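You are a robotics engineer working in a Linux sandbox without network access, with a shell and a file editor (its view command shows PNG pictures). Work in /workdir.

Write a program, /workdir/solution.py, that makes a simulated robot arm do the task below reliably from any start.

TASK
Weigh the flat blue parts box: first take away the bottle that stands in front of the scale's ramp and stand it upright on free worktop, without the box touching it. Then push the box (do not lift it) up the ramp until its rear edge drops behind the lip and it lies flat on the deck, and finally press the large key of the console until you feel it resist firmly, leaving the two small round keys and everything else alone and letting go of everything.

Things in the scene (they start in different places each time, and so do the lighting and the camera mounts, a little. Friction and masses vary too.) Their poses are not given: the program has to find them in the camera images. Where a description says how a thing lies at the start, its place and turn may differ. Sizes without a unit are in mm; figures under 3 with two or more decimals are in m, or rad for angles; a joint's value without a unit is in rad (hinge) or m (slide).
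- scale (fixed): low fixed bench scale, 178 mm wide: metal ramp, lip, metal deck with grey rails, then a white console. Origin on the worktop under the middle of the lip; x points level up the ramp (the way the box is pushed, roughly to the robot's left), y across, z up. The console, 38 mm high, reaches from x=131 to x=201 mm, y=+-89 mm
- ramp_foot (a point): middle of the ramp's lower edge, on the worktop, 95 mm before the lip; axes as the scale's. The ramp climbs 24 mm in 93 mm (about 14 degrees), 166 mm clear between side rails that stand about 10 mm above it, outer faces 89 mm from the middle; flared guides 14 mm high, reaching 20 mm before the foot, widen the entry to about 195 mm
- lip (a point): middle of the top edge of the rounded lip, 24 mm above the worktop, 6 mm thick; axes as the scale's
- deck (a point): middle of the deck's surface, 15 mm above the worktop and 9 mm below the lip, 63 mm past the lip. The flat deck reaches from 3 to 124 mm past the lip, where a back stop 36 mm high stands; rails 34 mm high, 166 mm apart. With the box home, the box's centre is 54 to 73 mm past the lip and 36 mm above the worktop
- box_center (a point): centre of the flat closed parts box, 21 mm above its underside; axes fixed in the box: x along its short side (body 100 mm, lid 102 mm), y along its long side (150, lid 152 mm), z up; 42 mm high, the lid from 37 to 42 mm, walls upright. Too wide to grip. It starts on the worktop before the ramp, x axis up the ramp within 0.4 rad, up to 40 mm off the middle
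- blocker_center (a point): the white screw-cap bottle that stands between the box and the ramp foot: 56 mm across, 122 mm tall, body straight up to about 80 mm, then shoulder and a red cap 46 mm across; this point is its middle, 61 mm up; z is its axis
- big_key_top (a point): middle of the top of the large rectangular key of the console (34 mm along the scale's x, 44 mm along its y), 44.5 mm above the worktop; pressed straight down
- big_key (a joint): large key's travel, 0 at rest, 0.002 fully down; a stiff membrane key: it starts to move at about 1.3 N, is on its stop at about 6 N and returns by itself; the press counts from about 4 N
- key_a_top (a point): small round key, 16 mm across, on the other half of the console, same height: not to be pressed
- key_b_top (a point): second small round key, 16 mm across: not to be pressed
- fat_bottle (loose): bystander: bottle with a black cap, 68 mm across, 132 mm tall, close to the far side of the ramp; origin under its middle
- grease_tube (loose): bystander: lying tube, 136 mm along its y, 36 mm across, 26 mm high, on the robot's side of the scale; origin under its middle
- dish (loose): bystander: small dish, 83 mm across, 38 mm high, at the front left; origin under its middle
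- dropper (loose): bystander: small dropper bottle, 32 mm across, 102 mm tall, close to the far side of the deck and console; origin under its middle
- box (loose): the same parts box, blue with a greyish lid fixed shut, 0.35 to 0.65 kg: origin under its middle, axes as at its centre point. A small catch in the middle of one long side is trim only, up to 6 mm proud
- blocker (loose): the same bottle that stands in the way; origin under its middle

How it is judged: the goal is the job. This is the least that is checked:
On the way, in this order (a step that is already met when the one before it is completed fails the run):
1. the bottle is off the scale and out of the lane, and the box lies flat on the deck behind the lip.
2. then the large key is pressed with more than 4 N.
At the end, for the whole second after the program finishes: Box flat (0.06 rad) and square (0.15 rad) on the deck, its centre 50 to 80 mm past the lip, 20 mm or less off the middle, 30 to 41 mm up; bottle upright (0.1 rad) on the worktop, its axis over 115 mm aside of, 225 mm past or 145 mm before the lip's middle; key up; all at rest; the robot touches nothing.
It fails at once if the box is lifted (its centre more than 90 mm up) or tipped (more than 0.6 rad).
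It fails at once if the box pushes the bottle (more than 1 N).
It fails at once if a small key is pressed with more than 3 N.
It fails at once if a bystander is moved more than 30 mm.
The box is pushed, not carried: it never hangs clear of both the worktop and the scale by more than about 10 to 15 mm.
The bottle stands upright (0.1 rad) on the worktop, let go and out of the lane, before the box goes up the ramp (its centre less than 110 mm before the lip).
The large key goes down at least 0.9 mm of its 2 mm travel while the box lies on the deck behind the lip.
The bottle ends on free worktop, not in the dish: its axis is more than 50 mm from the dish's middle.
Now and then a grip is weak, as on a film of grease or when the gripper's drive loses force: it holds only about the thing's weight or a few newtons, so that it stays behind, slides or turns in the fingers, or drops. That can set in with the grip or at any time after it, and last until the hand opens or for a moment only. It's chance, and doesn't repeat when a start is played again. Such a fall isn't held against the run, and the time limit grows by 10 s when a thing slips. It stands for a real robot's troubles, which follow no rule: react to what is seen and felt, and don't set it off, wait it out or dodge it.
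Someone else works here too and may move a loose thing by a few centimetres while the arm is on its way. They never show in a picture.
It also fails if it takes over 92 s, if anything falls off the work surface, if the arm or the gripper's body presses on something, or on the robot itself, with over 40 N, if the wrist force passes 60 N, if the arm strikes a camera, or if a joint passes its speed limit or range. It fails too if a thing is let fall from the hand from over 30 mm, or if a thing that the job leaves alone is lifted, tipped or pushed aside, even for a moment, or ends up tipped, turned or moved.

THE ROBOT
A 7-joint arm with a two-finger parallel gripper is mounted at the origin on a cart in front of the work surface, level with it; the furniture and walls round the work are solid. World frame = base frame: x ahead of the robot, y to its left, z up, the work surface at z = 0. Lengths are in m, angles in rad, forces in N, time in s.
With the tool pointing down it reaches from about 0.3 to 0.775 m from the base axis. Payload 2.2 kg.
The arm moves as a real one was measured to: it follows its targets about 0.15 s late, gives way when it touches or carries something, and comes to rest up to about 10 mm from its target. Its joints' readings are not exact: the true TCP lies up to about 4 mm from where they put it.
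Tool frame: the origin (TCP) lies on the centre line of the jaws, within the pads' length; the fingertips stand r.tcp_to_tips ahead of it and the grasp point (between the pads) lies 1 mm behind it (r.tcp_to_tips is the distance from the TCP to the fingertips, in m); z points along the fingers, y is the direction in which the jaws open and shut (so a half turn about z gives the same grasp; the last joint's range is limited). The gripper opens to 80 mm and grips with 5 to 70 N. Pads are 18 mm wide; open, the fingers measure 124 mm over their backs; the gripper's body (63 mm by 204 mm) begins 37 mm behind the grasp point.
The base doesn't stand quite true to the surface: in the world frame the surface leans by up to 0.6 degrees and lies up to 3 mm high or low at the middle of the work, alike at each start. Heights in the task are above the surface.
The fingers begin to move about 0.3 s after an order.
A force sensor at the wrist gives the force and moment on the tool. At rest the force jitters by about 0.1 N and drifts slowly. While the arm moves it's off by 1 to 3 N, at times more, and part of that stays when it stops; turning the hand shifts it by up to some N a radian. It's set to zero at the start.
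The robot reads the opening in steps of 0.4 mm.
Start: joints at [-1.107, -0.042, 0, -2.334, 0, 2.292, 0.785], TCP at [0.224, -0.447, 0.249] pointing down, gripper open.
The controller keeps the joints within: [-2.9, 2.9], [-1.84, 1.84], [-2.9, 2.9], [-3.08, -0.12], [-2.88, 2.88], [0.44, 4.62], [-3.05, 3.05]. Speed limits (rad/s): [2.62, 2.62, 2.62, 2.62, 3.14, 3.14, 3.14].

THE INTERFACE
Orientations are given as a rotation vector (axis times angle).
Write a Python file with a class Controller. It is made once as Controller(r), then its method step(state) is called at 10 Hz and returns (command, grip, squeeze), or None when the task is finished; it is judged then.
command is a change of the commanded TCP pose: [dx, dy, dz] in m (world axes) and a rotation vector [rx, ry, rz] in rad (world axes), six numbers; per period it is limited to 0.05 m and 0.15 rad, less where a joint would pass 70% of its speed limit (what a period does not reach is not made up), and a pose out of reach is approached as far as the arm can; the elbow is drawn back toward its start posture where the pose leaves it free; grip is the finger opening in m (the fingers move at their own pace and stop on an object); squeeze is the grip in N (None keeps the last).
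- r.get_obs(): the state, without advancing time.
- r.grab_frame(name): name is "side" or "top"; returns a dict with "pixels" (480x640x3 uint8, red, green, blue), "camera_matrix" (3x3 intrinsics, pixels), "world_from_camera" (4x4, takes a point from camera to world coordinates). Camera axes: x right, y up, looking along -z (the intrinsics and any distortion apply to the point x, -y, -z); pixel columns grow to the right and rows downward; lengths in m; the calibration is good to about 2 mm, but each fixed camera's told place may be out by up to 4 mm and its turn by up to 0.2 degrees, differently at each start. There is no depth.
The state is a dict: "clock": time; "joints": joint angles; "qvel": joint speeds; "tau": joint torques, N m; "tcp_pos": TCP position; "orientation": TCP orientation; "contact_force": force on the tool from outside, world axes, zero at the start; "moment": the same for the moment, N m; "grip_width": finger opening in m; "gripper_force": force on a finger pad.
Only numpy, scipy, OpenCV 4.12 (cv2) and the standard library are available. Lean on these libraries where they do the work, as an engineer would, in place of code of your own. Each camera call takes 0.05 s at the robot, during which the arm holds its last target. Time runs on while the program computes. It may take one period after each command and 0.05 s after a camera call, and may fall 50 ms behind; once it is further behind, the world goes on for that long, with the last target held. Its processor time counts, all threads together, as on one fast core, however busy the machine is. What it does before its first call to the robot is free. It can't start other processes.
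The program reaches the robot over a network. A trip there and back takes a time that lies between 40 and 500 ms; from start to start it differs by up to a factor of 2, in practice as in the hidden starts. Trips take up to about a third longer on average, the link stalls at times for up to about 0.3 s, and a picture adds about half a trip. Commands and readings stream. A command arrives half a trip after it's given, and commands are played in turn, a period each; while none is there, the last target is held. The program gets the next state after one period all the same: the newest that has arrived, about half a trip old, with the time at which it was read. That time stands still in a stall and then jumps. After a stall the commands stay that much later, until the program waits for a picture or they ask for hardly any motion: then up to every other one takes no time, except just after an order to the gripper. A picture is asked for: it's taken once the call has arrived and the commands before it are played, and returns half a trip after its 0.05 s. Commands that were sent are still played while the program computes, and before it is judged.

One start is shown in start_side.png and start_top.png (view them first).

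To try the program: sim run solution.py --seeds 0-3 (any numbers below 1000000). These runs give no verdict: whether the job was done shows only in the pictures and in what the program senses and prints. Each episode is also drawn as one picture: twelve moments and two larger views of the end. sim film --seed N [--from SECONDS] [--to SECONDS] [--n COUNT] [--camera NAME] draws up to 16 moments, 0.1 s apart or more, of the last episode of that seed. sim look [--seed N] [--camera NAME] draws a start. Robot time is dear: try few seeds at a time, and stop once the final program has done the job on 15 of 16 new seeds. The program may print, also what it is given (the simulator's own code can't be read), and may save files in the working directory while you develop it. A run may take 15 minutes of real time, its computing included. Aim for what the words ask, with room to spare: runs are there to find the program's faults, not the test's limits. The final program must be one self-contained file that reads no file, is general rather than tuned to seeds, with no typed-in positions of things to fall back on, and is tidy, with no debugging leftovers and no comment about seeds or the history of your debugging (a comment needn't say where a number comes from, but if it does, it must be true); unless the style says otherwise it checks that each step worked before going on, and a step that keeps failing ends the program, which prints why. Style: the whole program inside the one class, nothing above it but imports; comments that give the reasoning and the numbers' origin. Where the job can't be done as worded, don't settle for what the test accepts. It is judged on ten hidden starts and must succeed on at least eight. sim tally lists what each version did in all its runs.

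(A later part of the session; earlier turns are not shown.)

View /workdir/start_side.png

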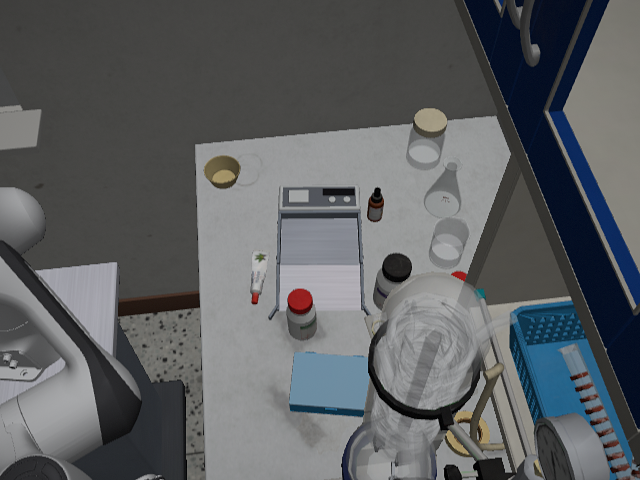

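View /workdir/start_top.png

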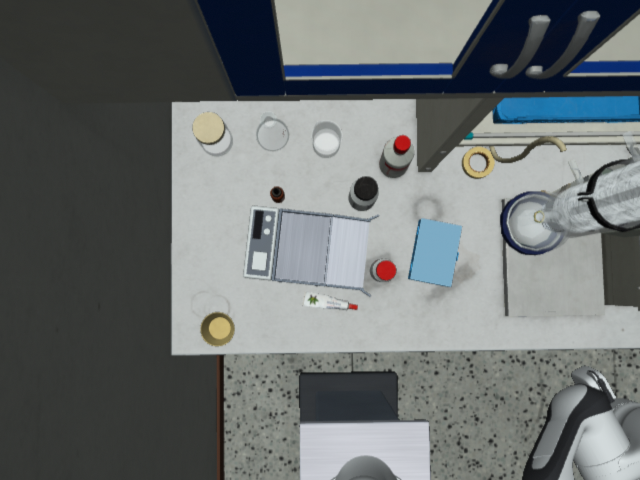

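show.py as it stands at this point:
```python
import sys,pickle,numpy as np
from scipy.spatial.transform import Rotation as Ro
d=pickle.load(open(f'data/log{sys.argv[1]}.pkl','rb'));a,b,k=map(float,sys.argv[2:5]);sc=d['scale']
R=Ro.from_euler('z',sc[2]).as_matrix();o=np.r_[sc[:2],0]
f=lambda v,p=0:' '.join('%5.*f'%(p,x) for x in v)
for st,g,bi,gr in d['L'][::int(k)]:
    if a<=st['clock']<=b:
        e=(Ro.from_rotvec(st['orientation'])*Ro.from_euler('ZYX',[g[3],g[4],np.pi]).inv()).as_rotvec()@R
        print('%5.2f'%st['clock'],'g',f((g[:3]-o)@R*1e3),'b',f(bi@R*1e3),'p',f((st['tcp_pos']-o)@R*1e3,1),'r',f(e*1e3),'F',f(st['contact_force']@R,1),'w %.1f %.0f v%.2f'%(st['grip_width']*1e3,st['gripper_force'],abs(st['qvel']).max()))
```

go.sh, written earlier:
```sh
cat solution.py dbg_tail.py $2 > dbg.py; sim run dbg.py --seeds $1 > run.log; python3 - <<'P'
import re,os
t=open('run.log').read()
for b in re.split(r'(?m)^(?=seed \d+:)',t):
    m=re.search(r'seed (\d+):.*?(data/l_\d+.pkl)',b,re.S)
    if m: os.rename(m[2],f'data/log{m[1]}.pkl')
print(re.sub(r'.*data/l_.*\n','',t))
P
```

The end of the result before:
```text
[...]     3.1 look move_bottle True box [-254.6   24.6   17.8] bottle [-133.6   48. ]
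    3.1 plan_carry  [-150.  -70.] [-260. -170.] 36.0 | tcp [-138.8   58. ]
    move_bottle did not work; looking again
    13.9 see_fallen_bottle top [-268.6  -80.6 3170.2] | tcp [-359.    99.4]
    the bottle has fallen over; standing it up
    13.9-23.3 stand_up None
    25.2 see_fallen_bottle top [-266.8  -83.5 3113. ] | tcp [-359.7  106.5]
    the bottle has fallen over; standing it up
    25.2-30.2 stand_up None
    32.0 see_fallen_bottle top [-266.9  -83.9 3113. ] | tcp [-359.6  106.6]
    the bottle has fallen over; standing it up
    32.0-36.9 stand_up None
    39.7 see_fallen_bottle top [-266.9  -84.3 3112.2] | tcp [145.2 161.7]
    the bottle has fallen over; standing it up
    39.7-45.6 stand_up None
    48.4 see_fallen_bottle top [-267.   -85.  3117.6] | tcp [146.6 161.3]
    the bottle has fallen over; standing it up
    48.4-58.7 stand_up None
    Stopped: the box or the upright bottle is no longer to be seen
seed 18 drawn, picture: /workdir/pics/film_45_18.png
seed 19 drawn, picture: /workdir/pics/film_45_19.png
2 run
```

```bash
cd /workdir; python3 show.py 16 29 37 2; echo; python3 show.py 13 8 11 1; echo; python3 show.py 18 16 18 1; echo;  python3 show.py 19 16.5 23 2; sim film --seed 16 --from 34.5 --to 38 --n 12 --camera side; sim film --seed 13 --from 8.7 --to 10.2 --n 16 --camera side; python3 - <<'E'
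import pickle,cv2,numpy as np
ims=[]
for s,t in((13,13.1),(14,13.5),(15,15.1),(16,41.7),(18,13.3),(19,13.9)):
    d=pickle.load(open(f'data/log{s}.pkl','rb'));f=min([f for f in d['F'] if f['name']=='top'],key=lambda f:abs(f['t']-t))
    ims.append(cv2.resize(f['pixels'][130:330,340:560,::-1],None,fx=2.4,fy=2.4,interpolation=cv2.INTER_CUBIC))
cv2.imwrite('pics/fr.png',np.vstack([np.hstack(ims[:3]),np.hstack(ims[3:])]))
E
```

View /workdir/pics/fr.png

```text

 8.02 g  -148    12   145 b    -2     6     2 p -143.6  53.4 142.4 r   -14     2   482 F  -0.9  -2.1  -1.9 w 45.7 40 v0.54
 8.12 g  -151     2   145 b    -2     6     2 p -147.0  47.5 145.9 r   -20     3   524 F  -0.7  -0.4  -2.1 w 45.7 40 v0.84
 8.21 g  -153    -8   145 b    -2     6     2 p -150.2  40.1 149.1 r   -24     4   551 F  -0.5  -1.0  -1.6 w 45.7 40 v0.97
 8.32 g  -156   -18   145 b    -2     6     2 p -153.6  30.1 150.5 r   -26     4   549 F   0.5  -1.3  -1.0 w 45.7 40 v1.04
 8.43 g  -156   -18   145 b    -2     6     2 p -156.6  19.3 150.0 r   -26     3   417 F   1.1  -0.6   0.5 w 49.1 0 v1.06
 8.53 g  -156   -18   145 b    -2     6     2 p -159.1   8.7 150.0 r   -28     1   295 F  -0.6  -1.0  -0.3 w 51.8 0 v1.07
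 8.62 g  -156   -18   145 b    -2     6     2 p -161.6  -1.5 150.2 r   -28    -0   171 F  -0.2  -2.1   0.8 w 51.8 0 v1.08
 8.72 g  -156   -18   145 b    -2     6     2 p -163.5  -9.3 149.7 r   -26     0    80 F  -1.4  -1.9   1.2 w 48.8 0 v0.52
 8.82 g  -156   -18   145 b    -2     6     2 p -163.1 -11.7 148.2 r   -23     0    45 F  -1.2  -0.8  -0.2 w 40.4 0 v0.25
 8.93 g  -156   -18   145 b    -2     6     2 p -162.0 -11.6 147.2 r   -20     1    28 F  -0.6  -0.2  -0.3 w 29.5 0 v0.11
 9.03 g  -156   -18   145 b     1    -4    -1 p -161.6 -11.5 147.3 r   -20     1    22 F  -0.5  -1.1   0.1 w 19.7 0 v0.04
 9.12 g  -156   -18   145 b     1    -4    -1 p -161.6 -11.6 147.4 r   -20     1    19 F  -0.9  -1.1   0.3 w 10.6 0 v0.02
 9.22 g  -156   -18   145 b     1    -4    -1 p -161.6 -11.6 147.4 r   -20     1    18 F  -0.5  -1.1  -0.0 w 1.5 0 v0.01
 9.32 g  -156   -18   145 b     1    -4    -1 p -161.3 -12.7 147.8 r   -21     1    17 F  -1.2  -0.1  -0.2 w 0.4 0 v0.10
 9.42 g  -156   -18   145 b     1    -4    -1 p -160.0 -17.1 148.0 r   -24     0    17 F  -0.1  -1.1   0.5 w 0.4 0 v0.15
 9.52 g  -156   -18   145 b     1    -4    -1 p -159.2 -19.7 146.4 r   -23     1    17 F  -1.0  -1.4   0.1 w 3.4 0 v0.08
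 9.62 g  -156   -18   145 b     1    -4    -1 p -159.0 -20.5 144.8 r   -21     2    16 F  -0.6  -1.0   0.2 w 12.9 0 v0.03
 9.72 g  -156   -18   145 b     1    -4    -1 p -158.9 -20.6 144.5 r   -20     2    16 F  -0.7  -1.0   0.4 w 22.7 0 v0.01
 9.82 g  -156   -18   145 b     1    -4    -1 p -158.9 -20.8 144.8 r   -20     2    16 F  -0.6  -0.9   0.3 w 32.9 0 v0.00
 9.92 g  -156   -18   145 b     1    -4    -1 p -158.9 -20.8 144.8 r   -20     2    15 F  -0.6  -1.2   0.4 w 42.0 0 v0.00
10.02 g  -156   -18   145 b     1    -4    -1 p -158.8 -20.8 144.8 r   -20     2    15 F  -0.6  -1.2   0.0 w 51.8 0 v0.01
10.12 g  -156   -18   145 b     1    -4    -1 p -158.5 -20.7 144.8 r   -20     2    15 F  -0.5  -1.2   0.4 w 62.7 0 v0.01
10.22 g  -156   -18   145 b     1    -4    -1 p -158.3 -20.7 144.8 r   -20     2    15 F  -0.7  -1.3  -0.1 w 71.8 0 v0.00
10.32 g  -156   -18   145 b     1    -4    -1 p -158.2 -20.6 144.8 r   -20     2    15 F  -0.5  -0.9   0.1 w 79.0 0 v0.00
10.42 g  -156   -18   145 b     1    -4    -1 p -158.0 -20.6 144.8 r   -20     2    15 F  -0.6  -1.1   0.2 w 79.8 0 v0.00
10.52 g  -156   -18   145 b     1    -4    -1 p -157.9 -20.5 144.8 r   -20     2    15 F  -0.7  -1.1   0.5 w 80.1 0 v0.01
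10.62 g  -156   -18   151 b    -2     6     2 p -157.7 -20.5 144.8 r   -20     1    14 F  -0.6  -1.3   0.2 w 80.1 0 v0.00
10.72 g  -156   -18   162 b    -2     6     2 p -157.5 -20.4 144.8 r   -20     1    14 F  -0.6  -1.3  -0.3 w 80.1 0 v0.01
10.82 g  -156   -18   173 b    -2     6     2 p -157.4 -20.4 144.8 r   -20     1    14 F  -0.6  -1.0  -0.2 w 80.1 0 v0.01
10.88 g  -156   -18   184 b    -2     6     2 p -157.4 -20.3 144.7 r   -19     1    14 F  -0.6  -0.9   0.0 w 80.1 0 v0.02

16.03 g  -258  -117    76 b     0    -4    -1 p -257.3 -117.3  80.0 r    17   -13   -13 F  -0.7  -1.5  -0.1 w 69.9 0 v0.04
16.13 g  -258  -117    73 b     0    -4    -1 p -257.5 -117.3  79.9 r    17   -11   -13 F  -0.2  -1.8  -0.2 w 69.9 0 v0.03
16.23 g  -258  -117    69 b     0    -4    -1 p -257.7 -117.2  79.8 r    17   -10   -13 F  -0.3  -1.7  -0.2 w 69.9 0 v0.03
16.32 g  -258  -117    65 b     0    -4    -1 p -257.9 -117.0  79.2 r    18    -8   -13 F  -0.5  -1.6   0.2 w 69.9 0 v0.04
16.43 g  -258  -117    61 b     0    -4    -1 p -258.1 -116.2  76.4 r    20    -7   -12 F  -0.5  -1.1   0.8 w 69.9 0 v0.07
16.53 g  -258  -117    58 b     0    -4    -1 p -258.2 -115.6  72.2 r    21    -6   -12 F  -0.1  -2.5  -0.1 w 69.9 0 v0.09
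16.63 g  -258  -117    54 b     0    -4    -1 p -258.3 -115.1  67.7 r    21    -5   -12 F  -0.9  -1.7   0.3 w 69.9 0 v0.09
16.73 g  -258  -117    50 b     0    -4    -1 p -258.4 -114.8  63.7 r    21    -5   -12 F  -1.3  -1.9  -0.7 w 69.9 0 v0.08
16.83 g  -258  -117    47 b     0    -4    -1 p -258.5 -114.5  60.2 r    20    -4   -12 F  -1.0  -1.5  -0.4 w 69.9 0 v0.07
16.93 g  -258  -117    43 b     0    -4    -1 p -258.6 -114.3  56.8 r    20    -4   -11 F  -0.4  -0.9   0.2 w 69.9 0 v0.07
17.03 g  -258  -117    39 b     0    -4    -1 p -258.6 -114.3  53.3 r    20    -3   -11 F  -0.8  -1.1  -0.0 w 69.9 0 v0.08
17.13 g  -258  -117    35 b     0    -4    -1 p -258.6 -114.2  49.7 r    20    -2   -11 F  -0.1  -1.6  -0.0 w 69.9 0 v0.09
17.23 g  -258  -117    41 b    -1     6     2 p -258.7 -114.3  46.4 r    20    -2   -11 F  -0.2   0.1   9.6 w 69.9 6 v0.05
17.32 g  -258  -117    52 b    -1     6     2 p -258.7 -114.5  46.2 r    20    -1   -10 F  -0.7   0.9   7.0 w 69.9 3 v0.02
17.43 g  -258  -117    69 b    -1     6     2 p -258.6 -114.4  46.0 r    20     0   -10 F  -0.7   0.1   8.0 w 69.9 4 v0.02
17.53 g  -258  -117    91 b    -1     6     2 p -258.6 -114.2  46.7 r    19     0   -10 F   0.2  -1.2   2.6 w 69.9 1 v0.04
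17.63 g  -258  -117   113 b    -1     6     2 p -258.7 -115.1  50.0 r    15     1    -9 F  -0.1  -1.2  -2.1 w 69.9 0 v0.13
17.73 g  -258  -117   135 b    -1     6     2 p -258.7 -119.4  61.3 r    -3    -0    -9 F  -0.5  -0.7  -1.2 w 69.9 0 v0.32
17.82 g  -258  -117   157 b    -1     6     2 p -259.0 -123.2  79.9 r   -16     0    -9 F   0.4  -0.0  -1.4 w 69.9 0 v0.49
17.93 g  -258  -117   173 b    -1     6     2 p -259.4 -124.9 107.9 r   -21     2    -9 F  -0.6  -2.7  -0.8 w 69.9 0 v0.57

16.52 g  -269   -81    80 b     0    -4    -1 p -268.0 -78.9  79.0 r    19   -17   -13 F  -0.6  -0.4  -0.2 w 69.9 0 v0.04
16.73 g  -269   -81    76 b     0    -4    -1 p -268.2 -80.5  79.9 r    15   -13   -12 F  -0.4   0.3  -0.2 w 69.9 0 v0.04
16.93 g  -269   -81    69 b     0    -4    -1 p -268.6 -80.4  79.7 r    16   -10   -11 F  -0.4   0.5   0.0 w 69.9 0 v0.03
17.13 g  -269   -81    61 b     0    -4    -1 p -268.9 -80.3  79.5 r    16    -7   -10 F  -0.5   0.6  -0.1 w 69.9 0 v0.04
17.33 g  -269   -81    54 b     0    -4    -1 p -269.2 -79.4  76.3 r    19    -4   -10 F  -1.0   0.8  -0.6 w 69.9 0 v0.07
17.53 g  -269   -81    47 b     0    -4    -1 p -269.4 -78.3  67.7 r    20    -3    -9 F  -1.0   0.0  -0.3 w 69.9 0 v0.09
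17.73 g  -269   -81    39 b     0    -4    -1 p -269.6 -77.6  60.1 r    19    -2    -9 F  -0.9   0.5  -0.0 w 69.9 0 v0.07
17.93 g  -269   -81    32 b     0    -4    -1 p -269.7 -77.4  53.3 r    19    -0    -8 F  -0.6   0.6   0.0 w 69.9 0 v0.08
18.12 g  -269   -81    28 b     0    -4    -1 p -269.7 -77.7  47.4 r    18     1    -8 F  -0.6   0.1   5.4 w 69.9 2 v0.04
18.33 g  -269   -81    28 b     0    -4    -1 p -269.7 -77.9  47.3 r    18     2    -7 F  -0.4   3.0  12.1 w 69.9 6 v0.02
18.52 g  -269   -81    28 b     0    -4    -1 p -269.7 -77.8  47.1 r    18     3    -8 F  -0.7   3.8  17.2 w 69.9 9 v0.02
18.73 g  -269   -81    28 b     1    -7   -15 p -269.7 -77.8  47.1 r    18     3    -8 F  -0.8   4.4  18.6 w 69.9 9 v0.02
18.93 g  -269   -81    28 b     1    -7   -15 p -269.7 -77.9  47.1 r    18     3    -8 F  -0.8   5.1  19.7 w 69.9 10 v0.02
19.13 g  -269   -81    28 b     2    -9   -15 p -269.6 -77.8  46.8 r    19     4    -8 F  -1.4   9.0  32.5 w 69.9 16 v0.02
19.32 g  -269   -81    28 b     2    -9   -15 p -269.6 -77.8  46.8 r    19     4    -7 F  -1.7   9.7  33.6 w 69.9 17 v0.01
19.52 g  -269   -81    28 b     2    -9   -15 p -269.6 -77.9  46.8 r    18     4    -7 F  -1.9  11.0  33.4 w 70.3 17 v0.01
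19.73 g  -269   -81    28 b     2    -9   -15 p -269.5 -78.0  46.8 r    18     5    -7 F  -2.4  11.9  34.0 w 70.3 17 v0.01
19.93 g  -269   -81    28 b     2    -9   -15 p -269.5 -78.0  46.8 r    18     5    -7 F  -2.4  12.1  34.6 w 70.3 17 v0.01
20.13 g  -269   -81    28 b     2    -9   -15 p -269.5 -78.0  46.8 r    18     5    -7 F  -2.4  12.5  35.0 w 70.3 18 v0.01
20.32 g  -269   -81    28 b     2    -9   -15 p -268.8 -78.2  47.0 r    18     4    -6 F  -1.5  11.1  32.1 w 60.9 16 v0.01
20.52 g  -269   -81    28 b     2    -9   -15 p -268.1 -79.0  47.2 r    17     3    -5 F  -0.9  10.5  31.8 w 49.1 16 v0.01
20.73 g  -269   -81    28 b     2    -9   -15 p -268.1 -79.1  47.2 r    17     3    -5 F  -1.4  11.0  32.2 w 49.1 17 v0.01
20.93 g  -269   -81    28 b     2    -9   -15 p -268.1 -79.1  47.2 r    17     3    -5 F  -1.2  11.0  32.4 w 49.1 17 v0.01
21.13 g  -269   -81    28 b     2    -9   -15 p -268.1 -79.1  47.2 r    17     3    -5 F  -1.1  11.2  32.7 w 49.1 17 v0.01
21.33 g  -269   -81    28 b     2    -9   -15 p -268.1 -79.1  47.2 r    17     3    -5 F  -1.4  11.4  33.0 w 49.1 17 v0.01
21.53 g  -269   -81    28 b     2    -9   -15 p -268.1 -79.1  47.2 r    17     3    -5 F  -1.3  11.1  33.0 w 49.1 17 v0.01
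21.73 g  -269   -81    28 b     2    -9   -15 p -268.1 -79.7  47.2 r    16     3    -5 F  -2.1   4.0  26.8 w 51.0 13 v0.09
21.93 g  -269   -81    28 b     2    -9   -15 p -267.9 -88.0  47.4 r     5     2    -5 F  -1.9   3.9  34.0 w 68.0 17 v0.06
22.13 g  -269   -81    28 b     2    -9   -15 p -267.9 -89.0  47.5 r     4     2    -5 F  -1.3   1.4  29.7 w 69.9 15 v0.00
22.32 g  -269   -81    34 b    -0     6     2 p -267.9 -89.0  47.5 r     4     2    -5 F  -1.3   1.2  29.6 w 69.9 15 v0.00
22.53 g  -269   -81    63 b    -0     6     2 p -267.9 -89.0  47.6 r     4     2    -5 F  -0.2  -2.4  21.0 w 69.9 11 v0.02
22.73 g  -269   -81   109 b    -0     6     2 p -269.5 -83.0  48.5 r     7     2    -7 F  -0.7   0.3  -2.1 w 69.9 0 v0.16
22.93 g  -269   -81   155 b    -0     6     2 p -270.0 -86.1  75.5 r   -15     3    -7 F  -0.9   0.1  -0.4 w 69.9 0 v0.50
picture: /workdir/pics/part_1_16.png
picture: /workdir/pics/part_2_13.png
Traceback (most recent call last):
  File "/workdir/show.py", line 3, in <module>
    d=pickle.load(open(f'data/log{sys.argv[1]}.pkl','rb'));a,b,k=map(float,sys.argv[2:5]);sc=d['scale']
                  ~~~~^^^^^^^^^^^^^^^^^^^^^^^^^^^^^^^^^^^
FileNotFoundError: [Errno 2] No such file or directory: 'data/log16.pkl'
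Traceback (most recent call last):
  File "<stdin>", line 4, in <module>
FileNotFoundError: [Errno 2] No such file or directory: 'data/log16.pkl'
```

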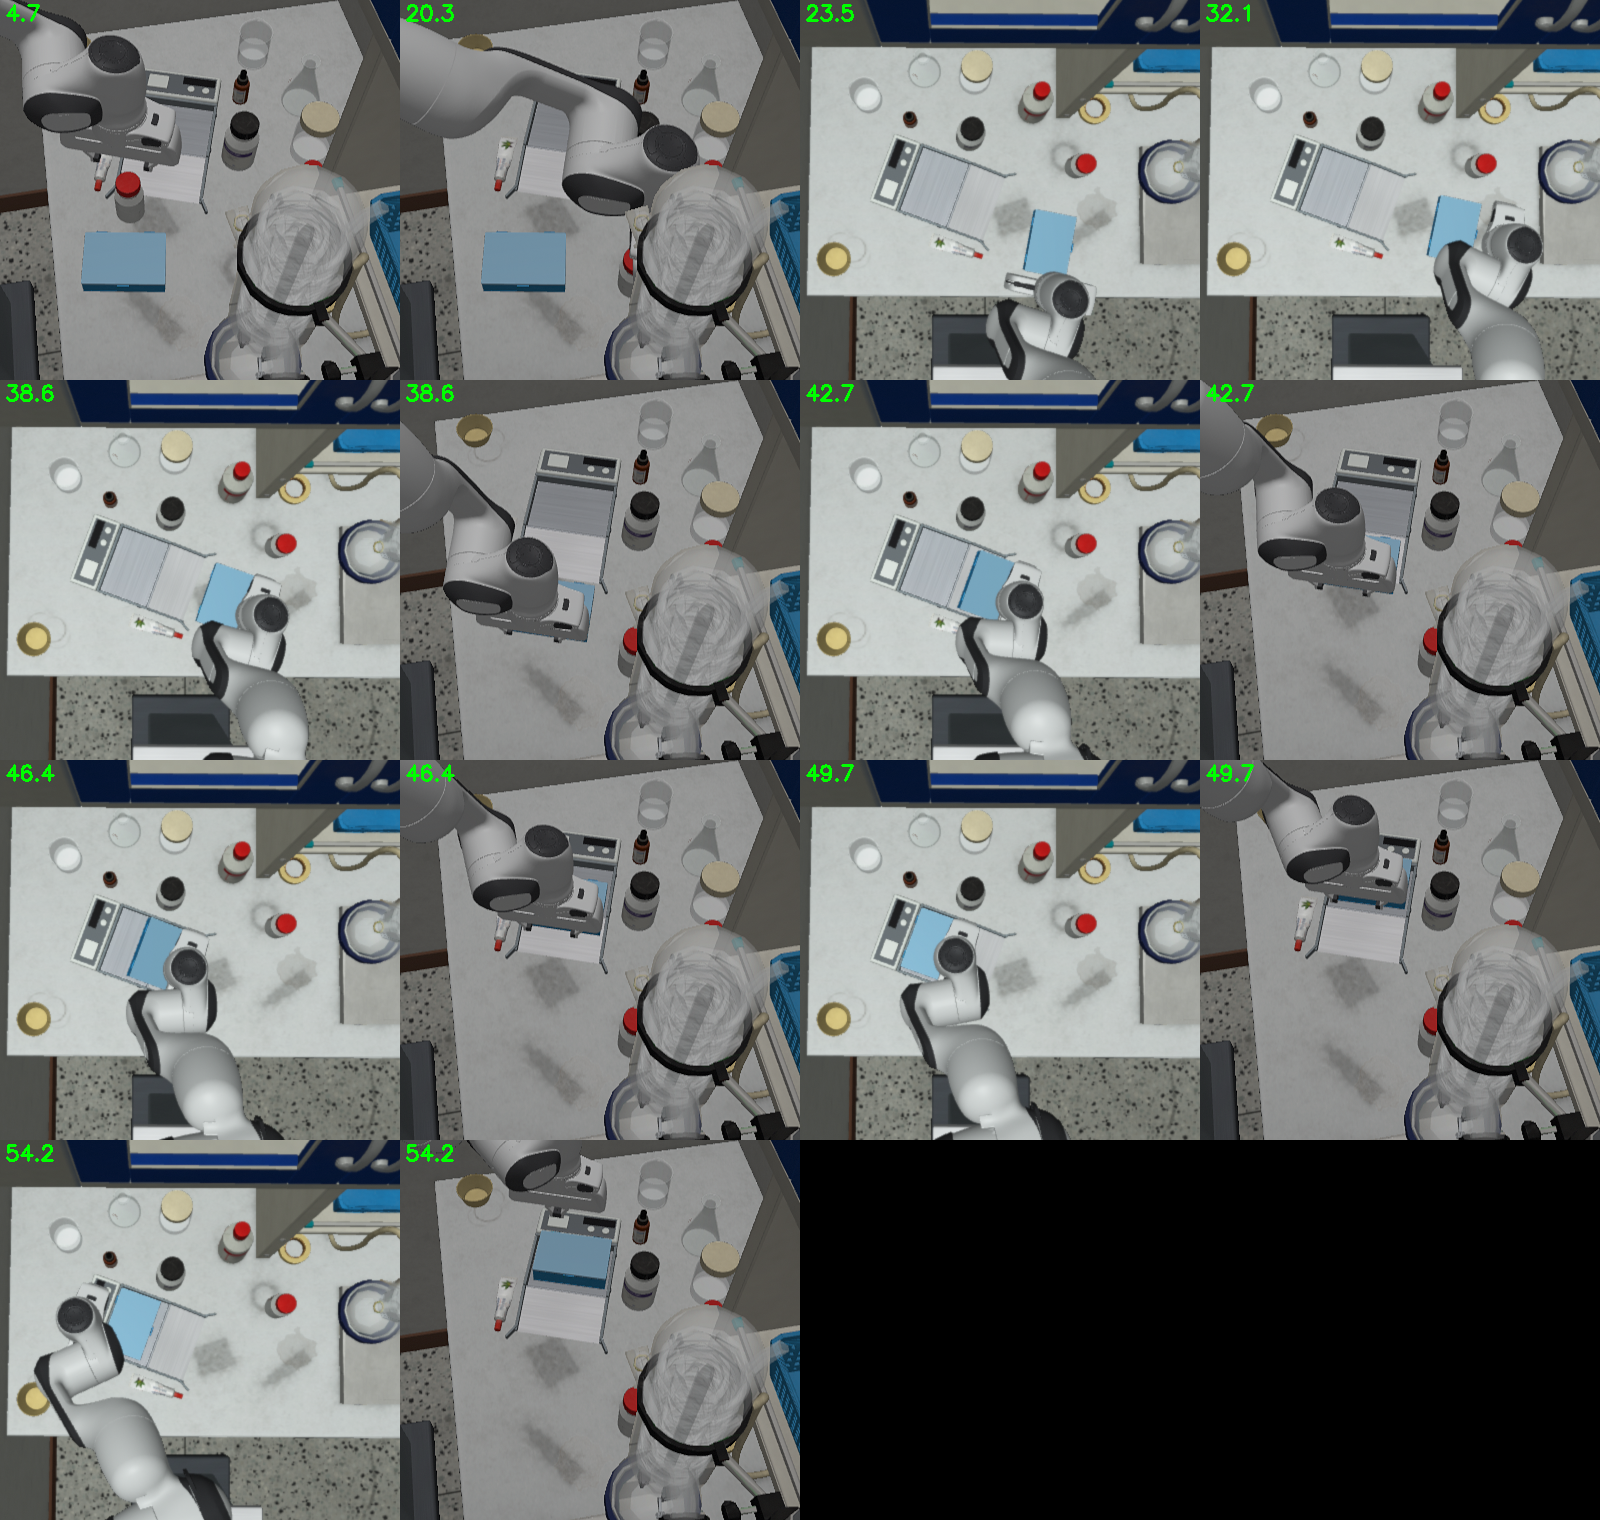

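```bash
cd /workdir; python3 - <<'E'
import pickle,cv2,numpy as np
ims=[]
for s,t in((13,13.1),(14,13.5),(15,15.1),(18,13.3),(19,13.9),(19,25.2)):
    d=pickle.load(open(f'data/log{s}.pkl','rb'));f=min([f for f in d['F'] if f['name']=='top'],key=lambda f:abs(f['t']-t))
    ims.append(cv2.resize(f['pixels'][130:330,340:560,::-1],None,fx=2.4,fy=2.4,interpolation=cv2.INTER_CUBIC))
cv2.imwrite('pics/fr.png',np.vstack([np.hstack(ims[:3]),np.hstack(ims[3:])]))
E
```

View /workdir/pics/fr.png

View /workdir/pics/part_1_16.png

View /workdir/pics/part_2_13.png

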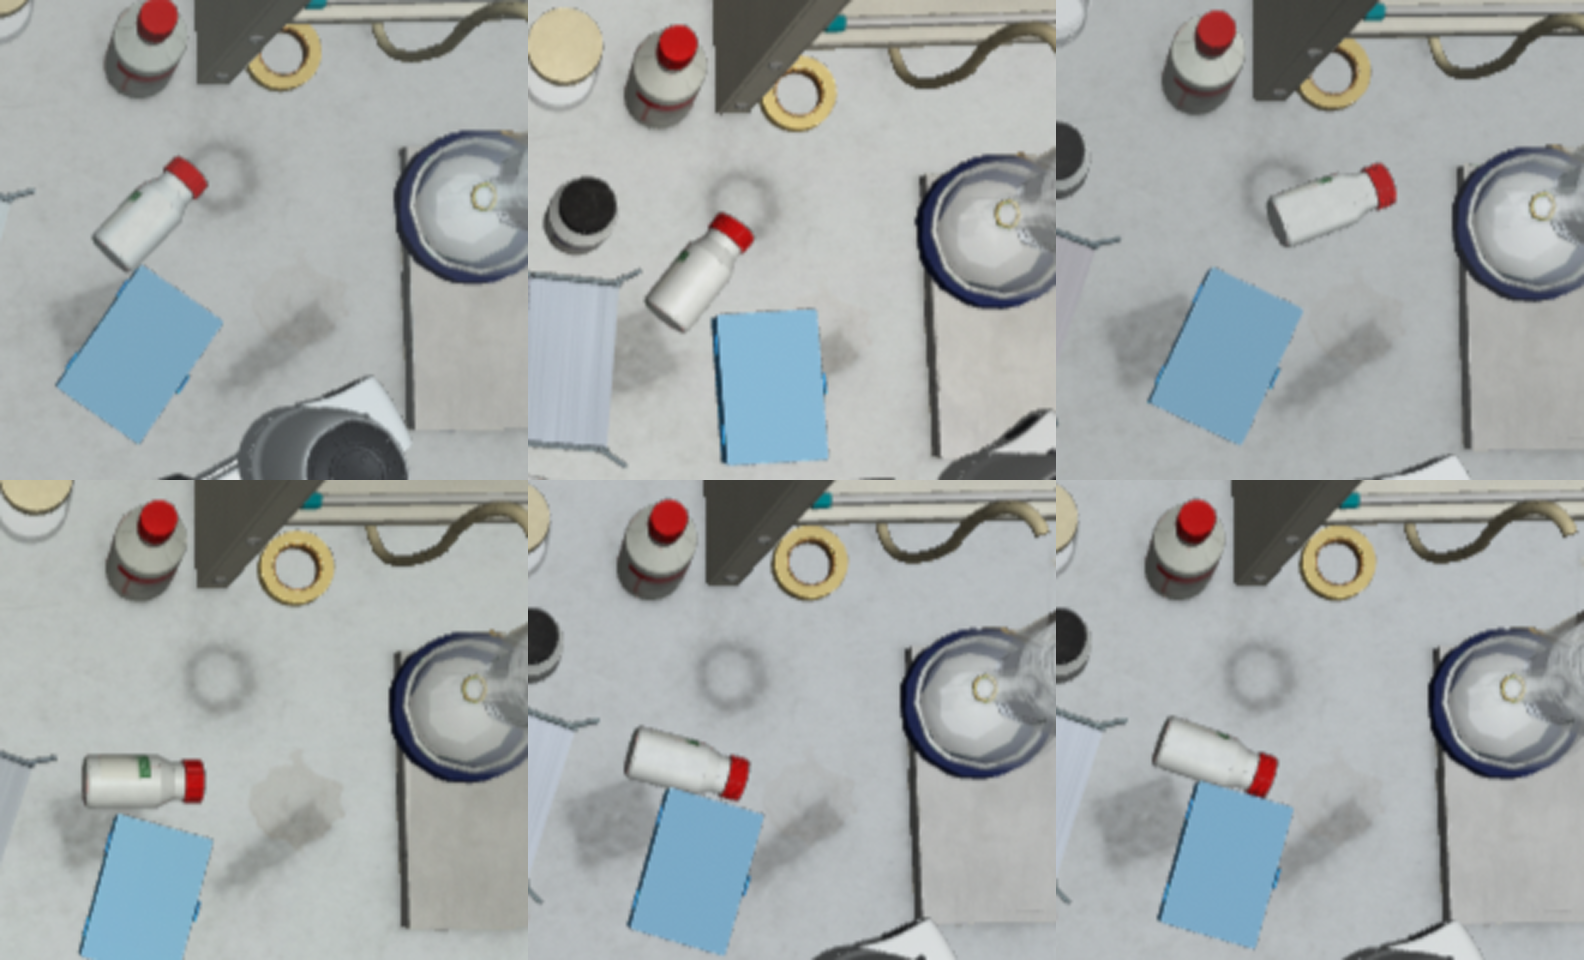

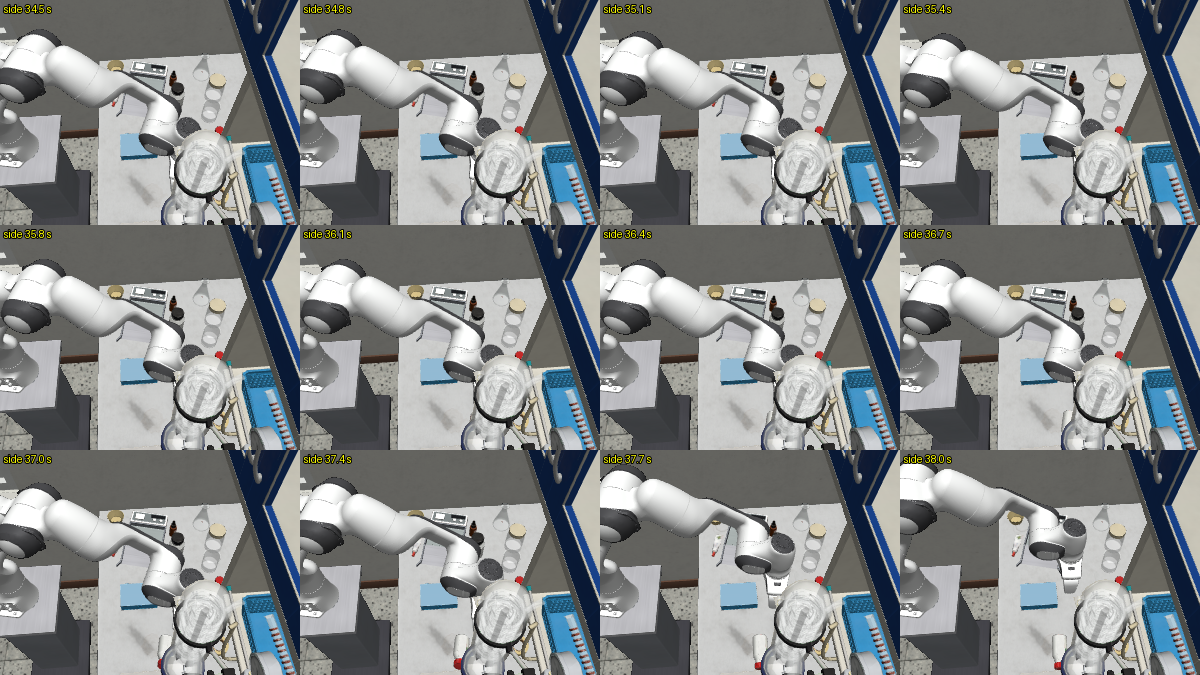

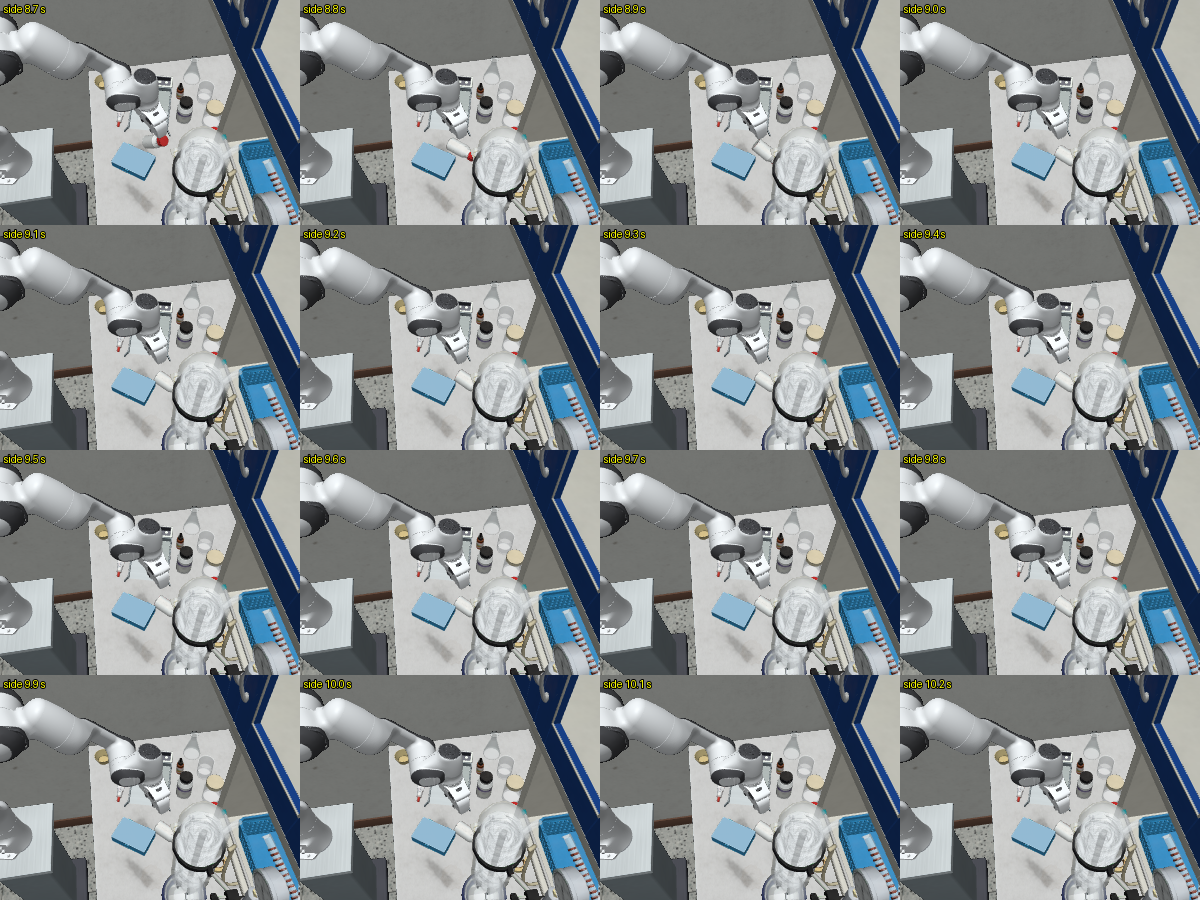

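```bash
cd /workdir; sim tally | tail -3; sim film --seed 16 --from 33.2 --to 36.2 --n 16 --camera top; sim film --seed 16 --from 29 --to 34.5 --n 16 --camera side; cat > t_short.py <<'E'
_B2=Controller
class Controller(_B2):
    def push_home(s): raise s.Failed('test end'); yield
    def push_sideways(s): raise s.Failed('test end'); yield
E
bash go.sh 16 t_short.py; python3 show.py 16 9 16 2
```

View /workdir/pics/film_43_16.png

```text
version 6, dbg.py: 4 runs, on seeds 13-16; peak wrist force 64 N, highest fall 45 mm, largest shift of a thing to be left alone 1 mm
version 7, dbg.py: 2 runs, on seeds 18-19; peak wrist force 37 N, highest fall 25 mm, largest shift of a thing to be left alone 1 mm
The program as it stands hasn't run.
picture: /workdir/pics/part_3_16.png
picture: /workdir/pics/part_4_16.png
seed 16: ran (18.65 s, 0.29 s of it while the program computed)
  peaks (forces smoothed over 0.04 s; joint_speed as a share of its limit): {'wrist_N': 21.83, 'joint_speed': 0.35}
  printed:
    3.0 look move_bottle True box [-251.8  -24.9  244.7] bottle [-137.9   38.6]
    3.0 plan_carry  [-140. -130.] [-400. -210.] 36.0 | tcp [-138.2   46.3]
    3.0-14.9 move_bottle True
    16.9 look push_sideways True box [-251.2  -25.2  242.9] bottle [-387.1 -209.1]
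    Stopped: test end
seed 16 drawn, picture: /workdir/pics/film_46_16.png
1 run

 9.14 g  -180  -142   145 b    -2     5     2 p -148.6 -98.6 149.1 r   -26     1   266 F   2.2  -0.9  -0.9 w 45.7 40 v1.09
 9.35 g  -208  -151   145 b    -2     5     2 p -154.8 -122.3 147.5 r   -23     4    68 F   1.6  -0.3  -0.5 w 45.7 40 v0.27
 9.54 g  -237  -160   145 b    -2     5     2 p -181.2 -133.1 145.0 r   -20    14    13 F   2.5  -1.2  -1.5 w 45.7 40 v0.23
 9.75 g  -265  -168   145 b    -2     5     2 p -212.2 -141.5 146.8 r   -19    15   -11 F   0.2  -0.5  -2.1 w 45.7 40 v0.24
 9.95 g  -294  -177   145 b    -2     5     2 p -240.3 -149.3 147.3 r   -19    16   -14 F   2.0  -1.2  -1.2 w 45.7 40 v0.23
10.14 g  -322  -186   145 b    -2     5     2 p -267.6 -157.4 147.1 r   -19    18   -15 F   2.1  -0.7  -1.7 w 45.7 40 v0.24
10.34 g  -350  -195   145 b    -2     5     2 p -296.1 -165.7 147.3 r   -19    20   -15 F   0.6  -1.0  -1.6 w 45.7 40 v0.23
10.55 g  -379  -203   145 b    -2     5     2 p -325.8 -174.3 147.5 r   -19    23   -15 F  -0.3  -0.3  -1.2 w 45.7 40 v0.23
10.75 g  -396  -209   145 b    -2     5     2 p -354.3 -182.5 147.6 r   -18    26   -15 F   0.9  -0.6  -1.7 w 45.7 40 v0.22
10.94 g  -400  -210   145 b    -2     5     2 p -381.3 -190.4 147.7 r   -17    29   -15 F   1.4   0.3  -0.2 w 45.7 40 v0.23
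11.15 g  -400  -210   145 b    -2     5     2 p -386.8 -190.0 147.0 r     5    12   -24 F  13.3  10.2   0.5 w 45.7 40 v0.11
11.34 g  -400  -210   145 b    -2     5     2 p -386.5 -189.8 147.7 r    11     5   -26 F  15.3  11.2   1.6 w 45.7 40 v0.05
11.54 g  -400  -210   136 b    -0    -4    -1 p -386.2 -189.8 148.0 r    14     1   -27 F  15.4  13.2   4.0 w 45.7 40 v0.03
11.73 g  -400  -210   128 b    -0    -4    -1 p -385.9 -190.0 148.4 r    14    -3   -28 F  14.1  13.5   3.7 w 45.7 40 v0.04
11.95 g  -400  -210   119 b    -0    -4    -1 p -382.8 -193.8 142.8 r    17    -8   -32 F  16.4  13.8   5.0 w 45.7 40 v0.15
12.14 g  -400  -210   115 b    -0    -4    -1 p -381.6 -197.9 131.6 r    24   -10   -25 F  13.0   1.9  -1.1 w 45.7 40 v0.22
12.34 g  -400  -210   111 b    -0    -4    -1 p -382.5 -204.4 120.7 r    22   -11   -16 F  12.8  -0.6  -1.1 w 45.7 40 v0.12
12.54 g  -400  -210   107 b    -0    -4    -1 p -383.0 -206.0 115.6 r    21   -12   -13 F  12.6  -0.5  -0.8 w 45.7 40 v0.03
12.75 g  -400  -210   104 b    -0    -4    -1 p -383.4 -206.4 113.3 r    20   -11   -11 F  12.8  -0.1   0.2 w 45.7 40 v0.03
12.94 g  -400  -210   100 b    -0    -4    -1 p -383.5 -206.5 112.1 r    19   -12   -10 F  13.3   2.8   5.0 w 45.7 40 v0.02
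13.15 g  -400  -210   100 b    -0    -4    -1 p -383.5 -206.5 112.0 r    19   -12    -8 F  13.7   5.0   7.7 w 45.7 40 v0.01
13.35 g  -400  -210   100 b    -0    -4    -1 p -383.5 -206.4 111.9 r    20   -12    -7 F  13.8   6.2  10.7 w 45.7 40 v0.02
13.54 g  -400  -210   100 b    -0    -4    -1 p -383.5 -206.4 111.9 r    20   -13    -6 F  13.7   5.5  11.1 w 46.1 19 v0.02
13.75 g  -400  -210   100 b    -0    -4    -1 p -386.3 -205.9 101.3 r    20   -10    -6 F  10.3  -1.6  -1.5 w 63.1 0 v0.10
13.95 g  -400  -210   100 b    -0    -4    -1 p -387.4 -206.0  97.6 r    21   -11    -8 F  10.1   1.3  -2.1 w 79.0 0 v0.01
14.15 g  -400  -210   100 b    -0    -4    -1 p -387.2 -206.1  97.7 r    21   -12    -8 F   9.9   1.5  -1.4 w 80.1 0 v0.01
14.35 g  -400  -210   117 b     1     6     2 p -387.2 -206.1  97.6 r    21   -13    -7 F  10.1   1.9  -1.2 w 80.1 0 v0.01
14.55 g  -400  -210   156 b     1     6     2 p -387.2 -206.1  97.6 r    21   -13    -6 F  10.5   2.1  -1.3 w 80.1 0 v0.01
14.75 g  -400  -210   184 b     1     6     2 p -386.1 -207.1 101.5 r    15   -15    -5 F  12.9   0.0 -10.0 w 80.1 0 v0.11
14.95 g  -394  -207   190 b     1     6     2 p -380.5 -212.6 135.0 r    -9   -20    -6 F  10.1   0.2  -3.9 w 80.1 0 v0.44
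15.14 g  -363  -193   190 b     1     6     2 p -392.5 -211.7 183.4 r   -22   -10   -56 F  -1.0  -0.2   2.8 w 80.1 0 v0.32
15.35 g  -313  -169   190 b     1     6     2 p -396.8 -206.5 194.2 r   -13   -12  -131 F  -0.8  -0.5   0.8 w 80.1 0 v0.13
15.55 g  -263  -146   190 b     1     6     2 p -367.2 -196.0 184.6 r    15   -19  -156 F  -1.8  -1.9   0.8 w 72.2 0 v0.29
15.74 g  -232  -132   190 b     1     6     2 p -316.5 -176.2 186.6 r    31   -21  -129 F   1.3  -1.6   0.5 w 53.7 0 v0.49
15.95 g  -226  -129   184 b     1    -4    -1 p -263.2 -148.9 188.6 r    35   -18   -64 F   1.0  -2.4  -0.5 w 49.9 0 v0.43
```

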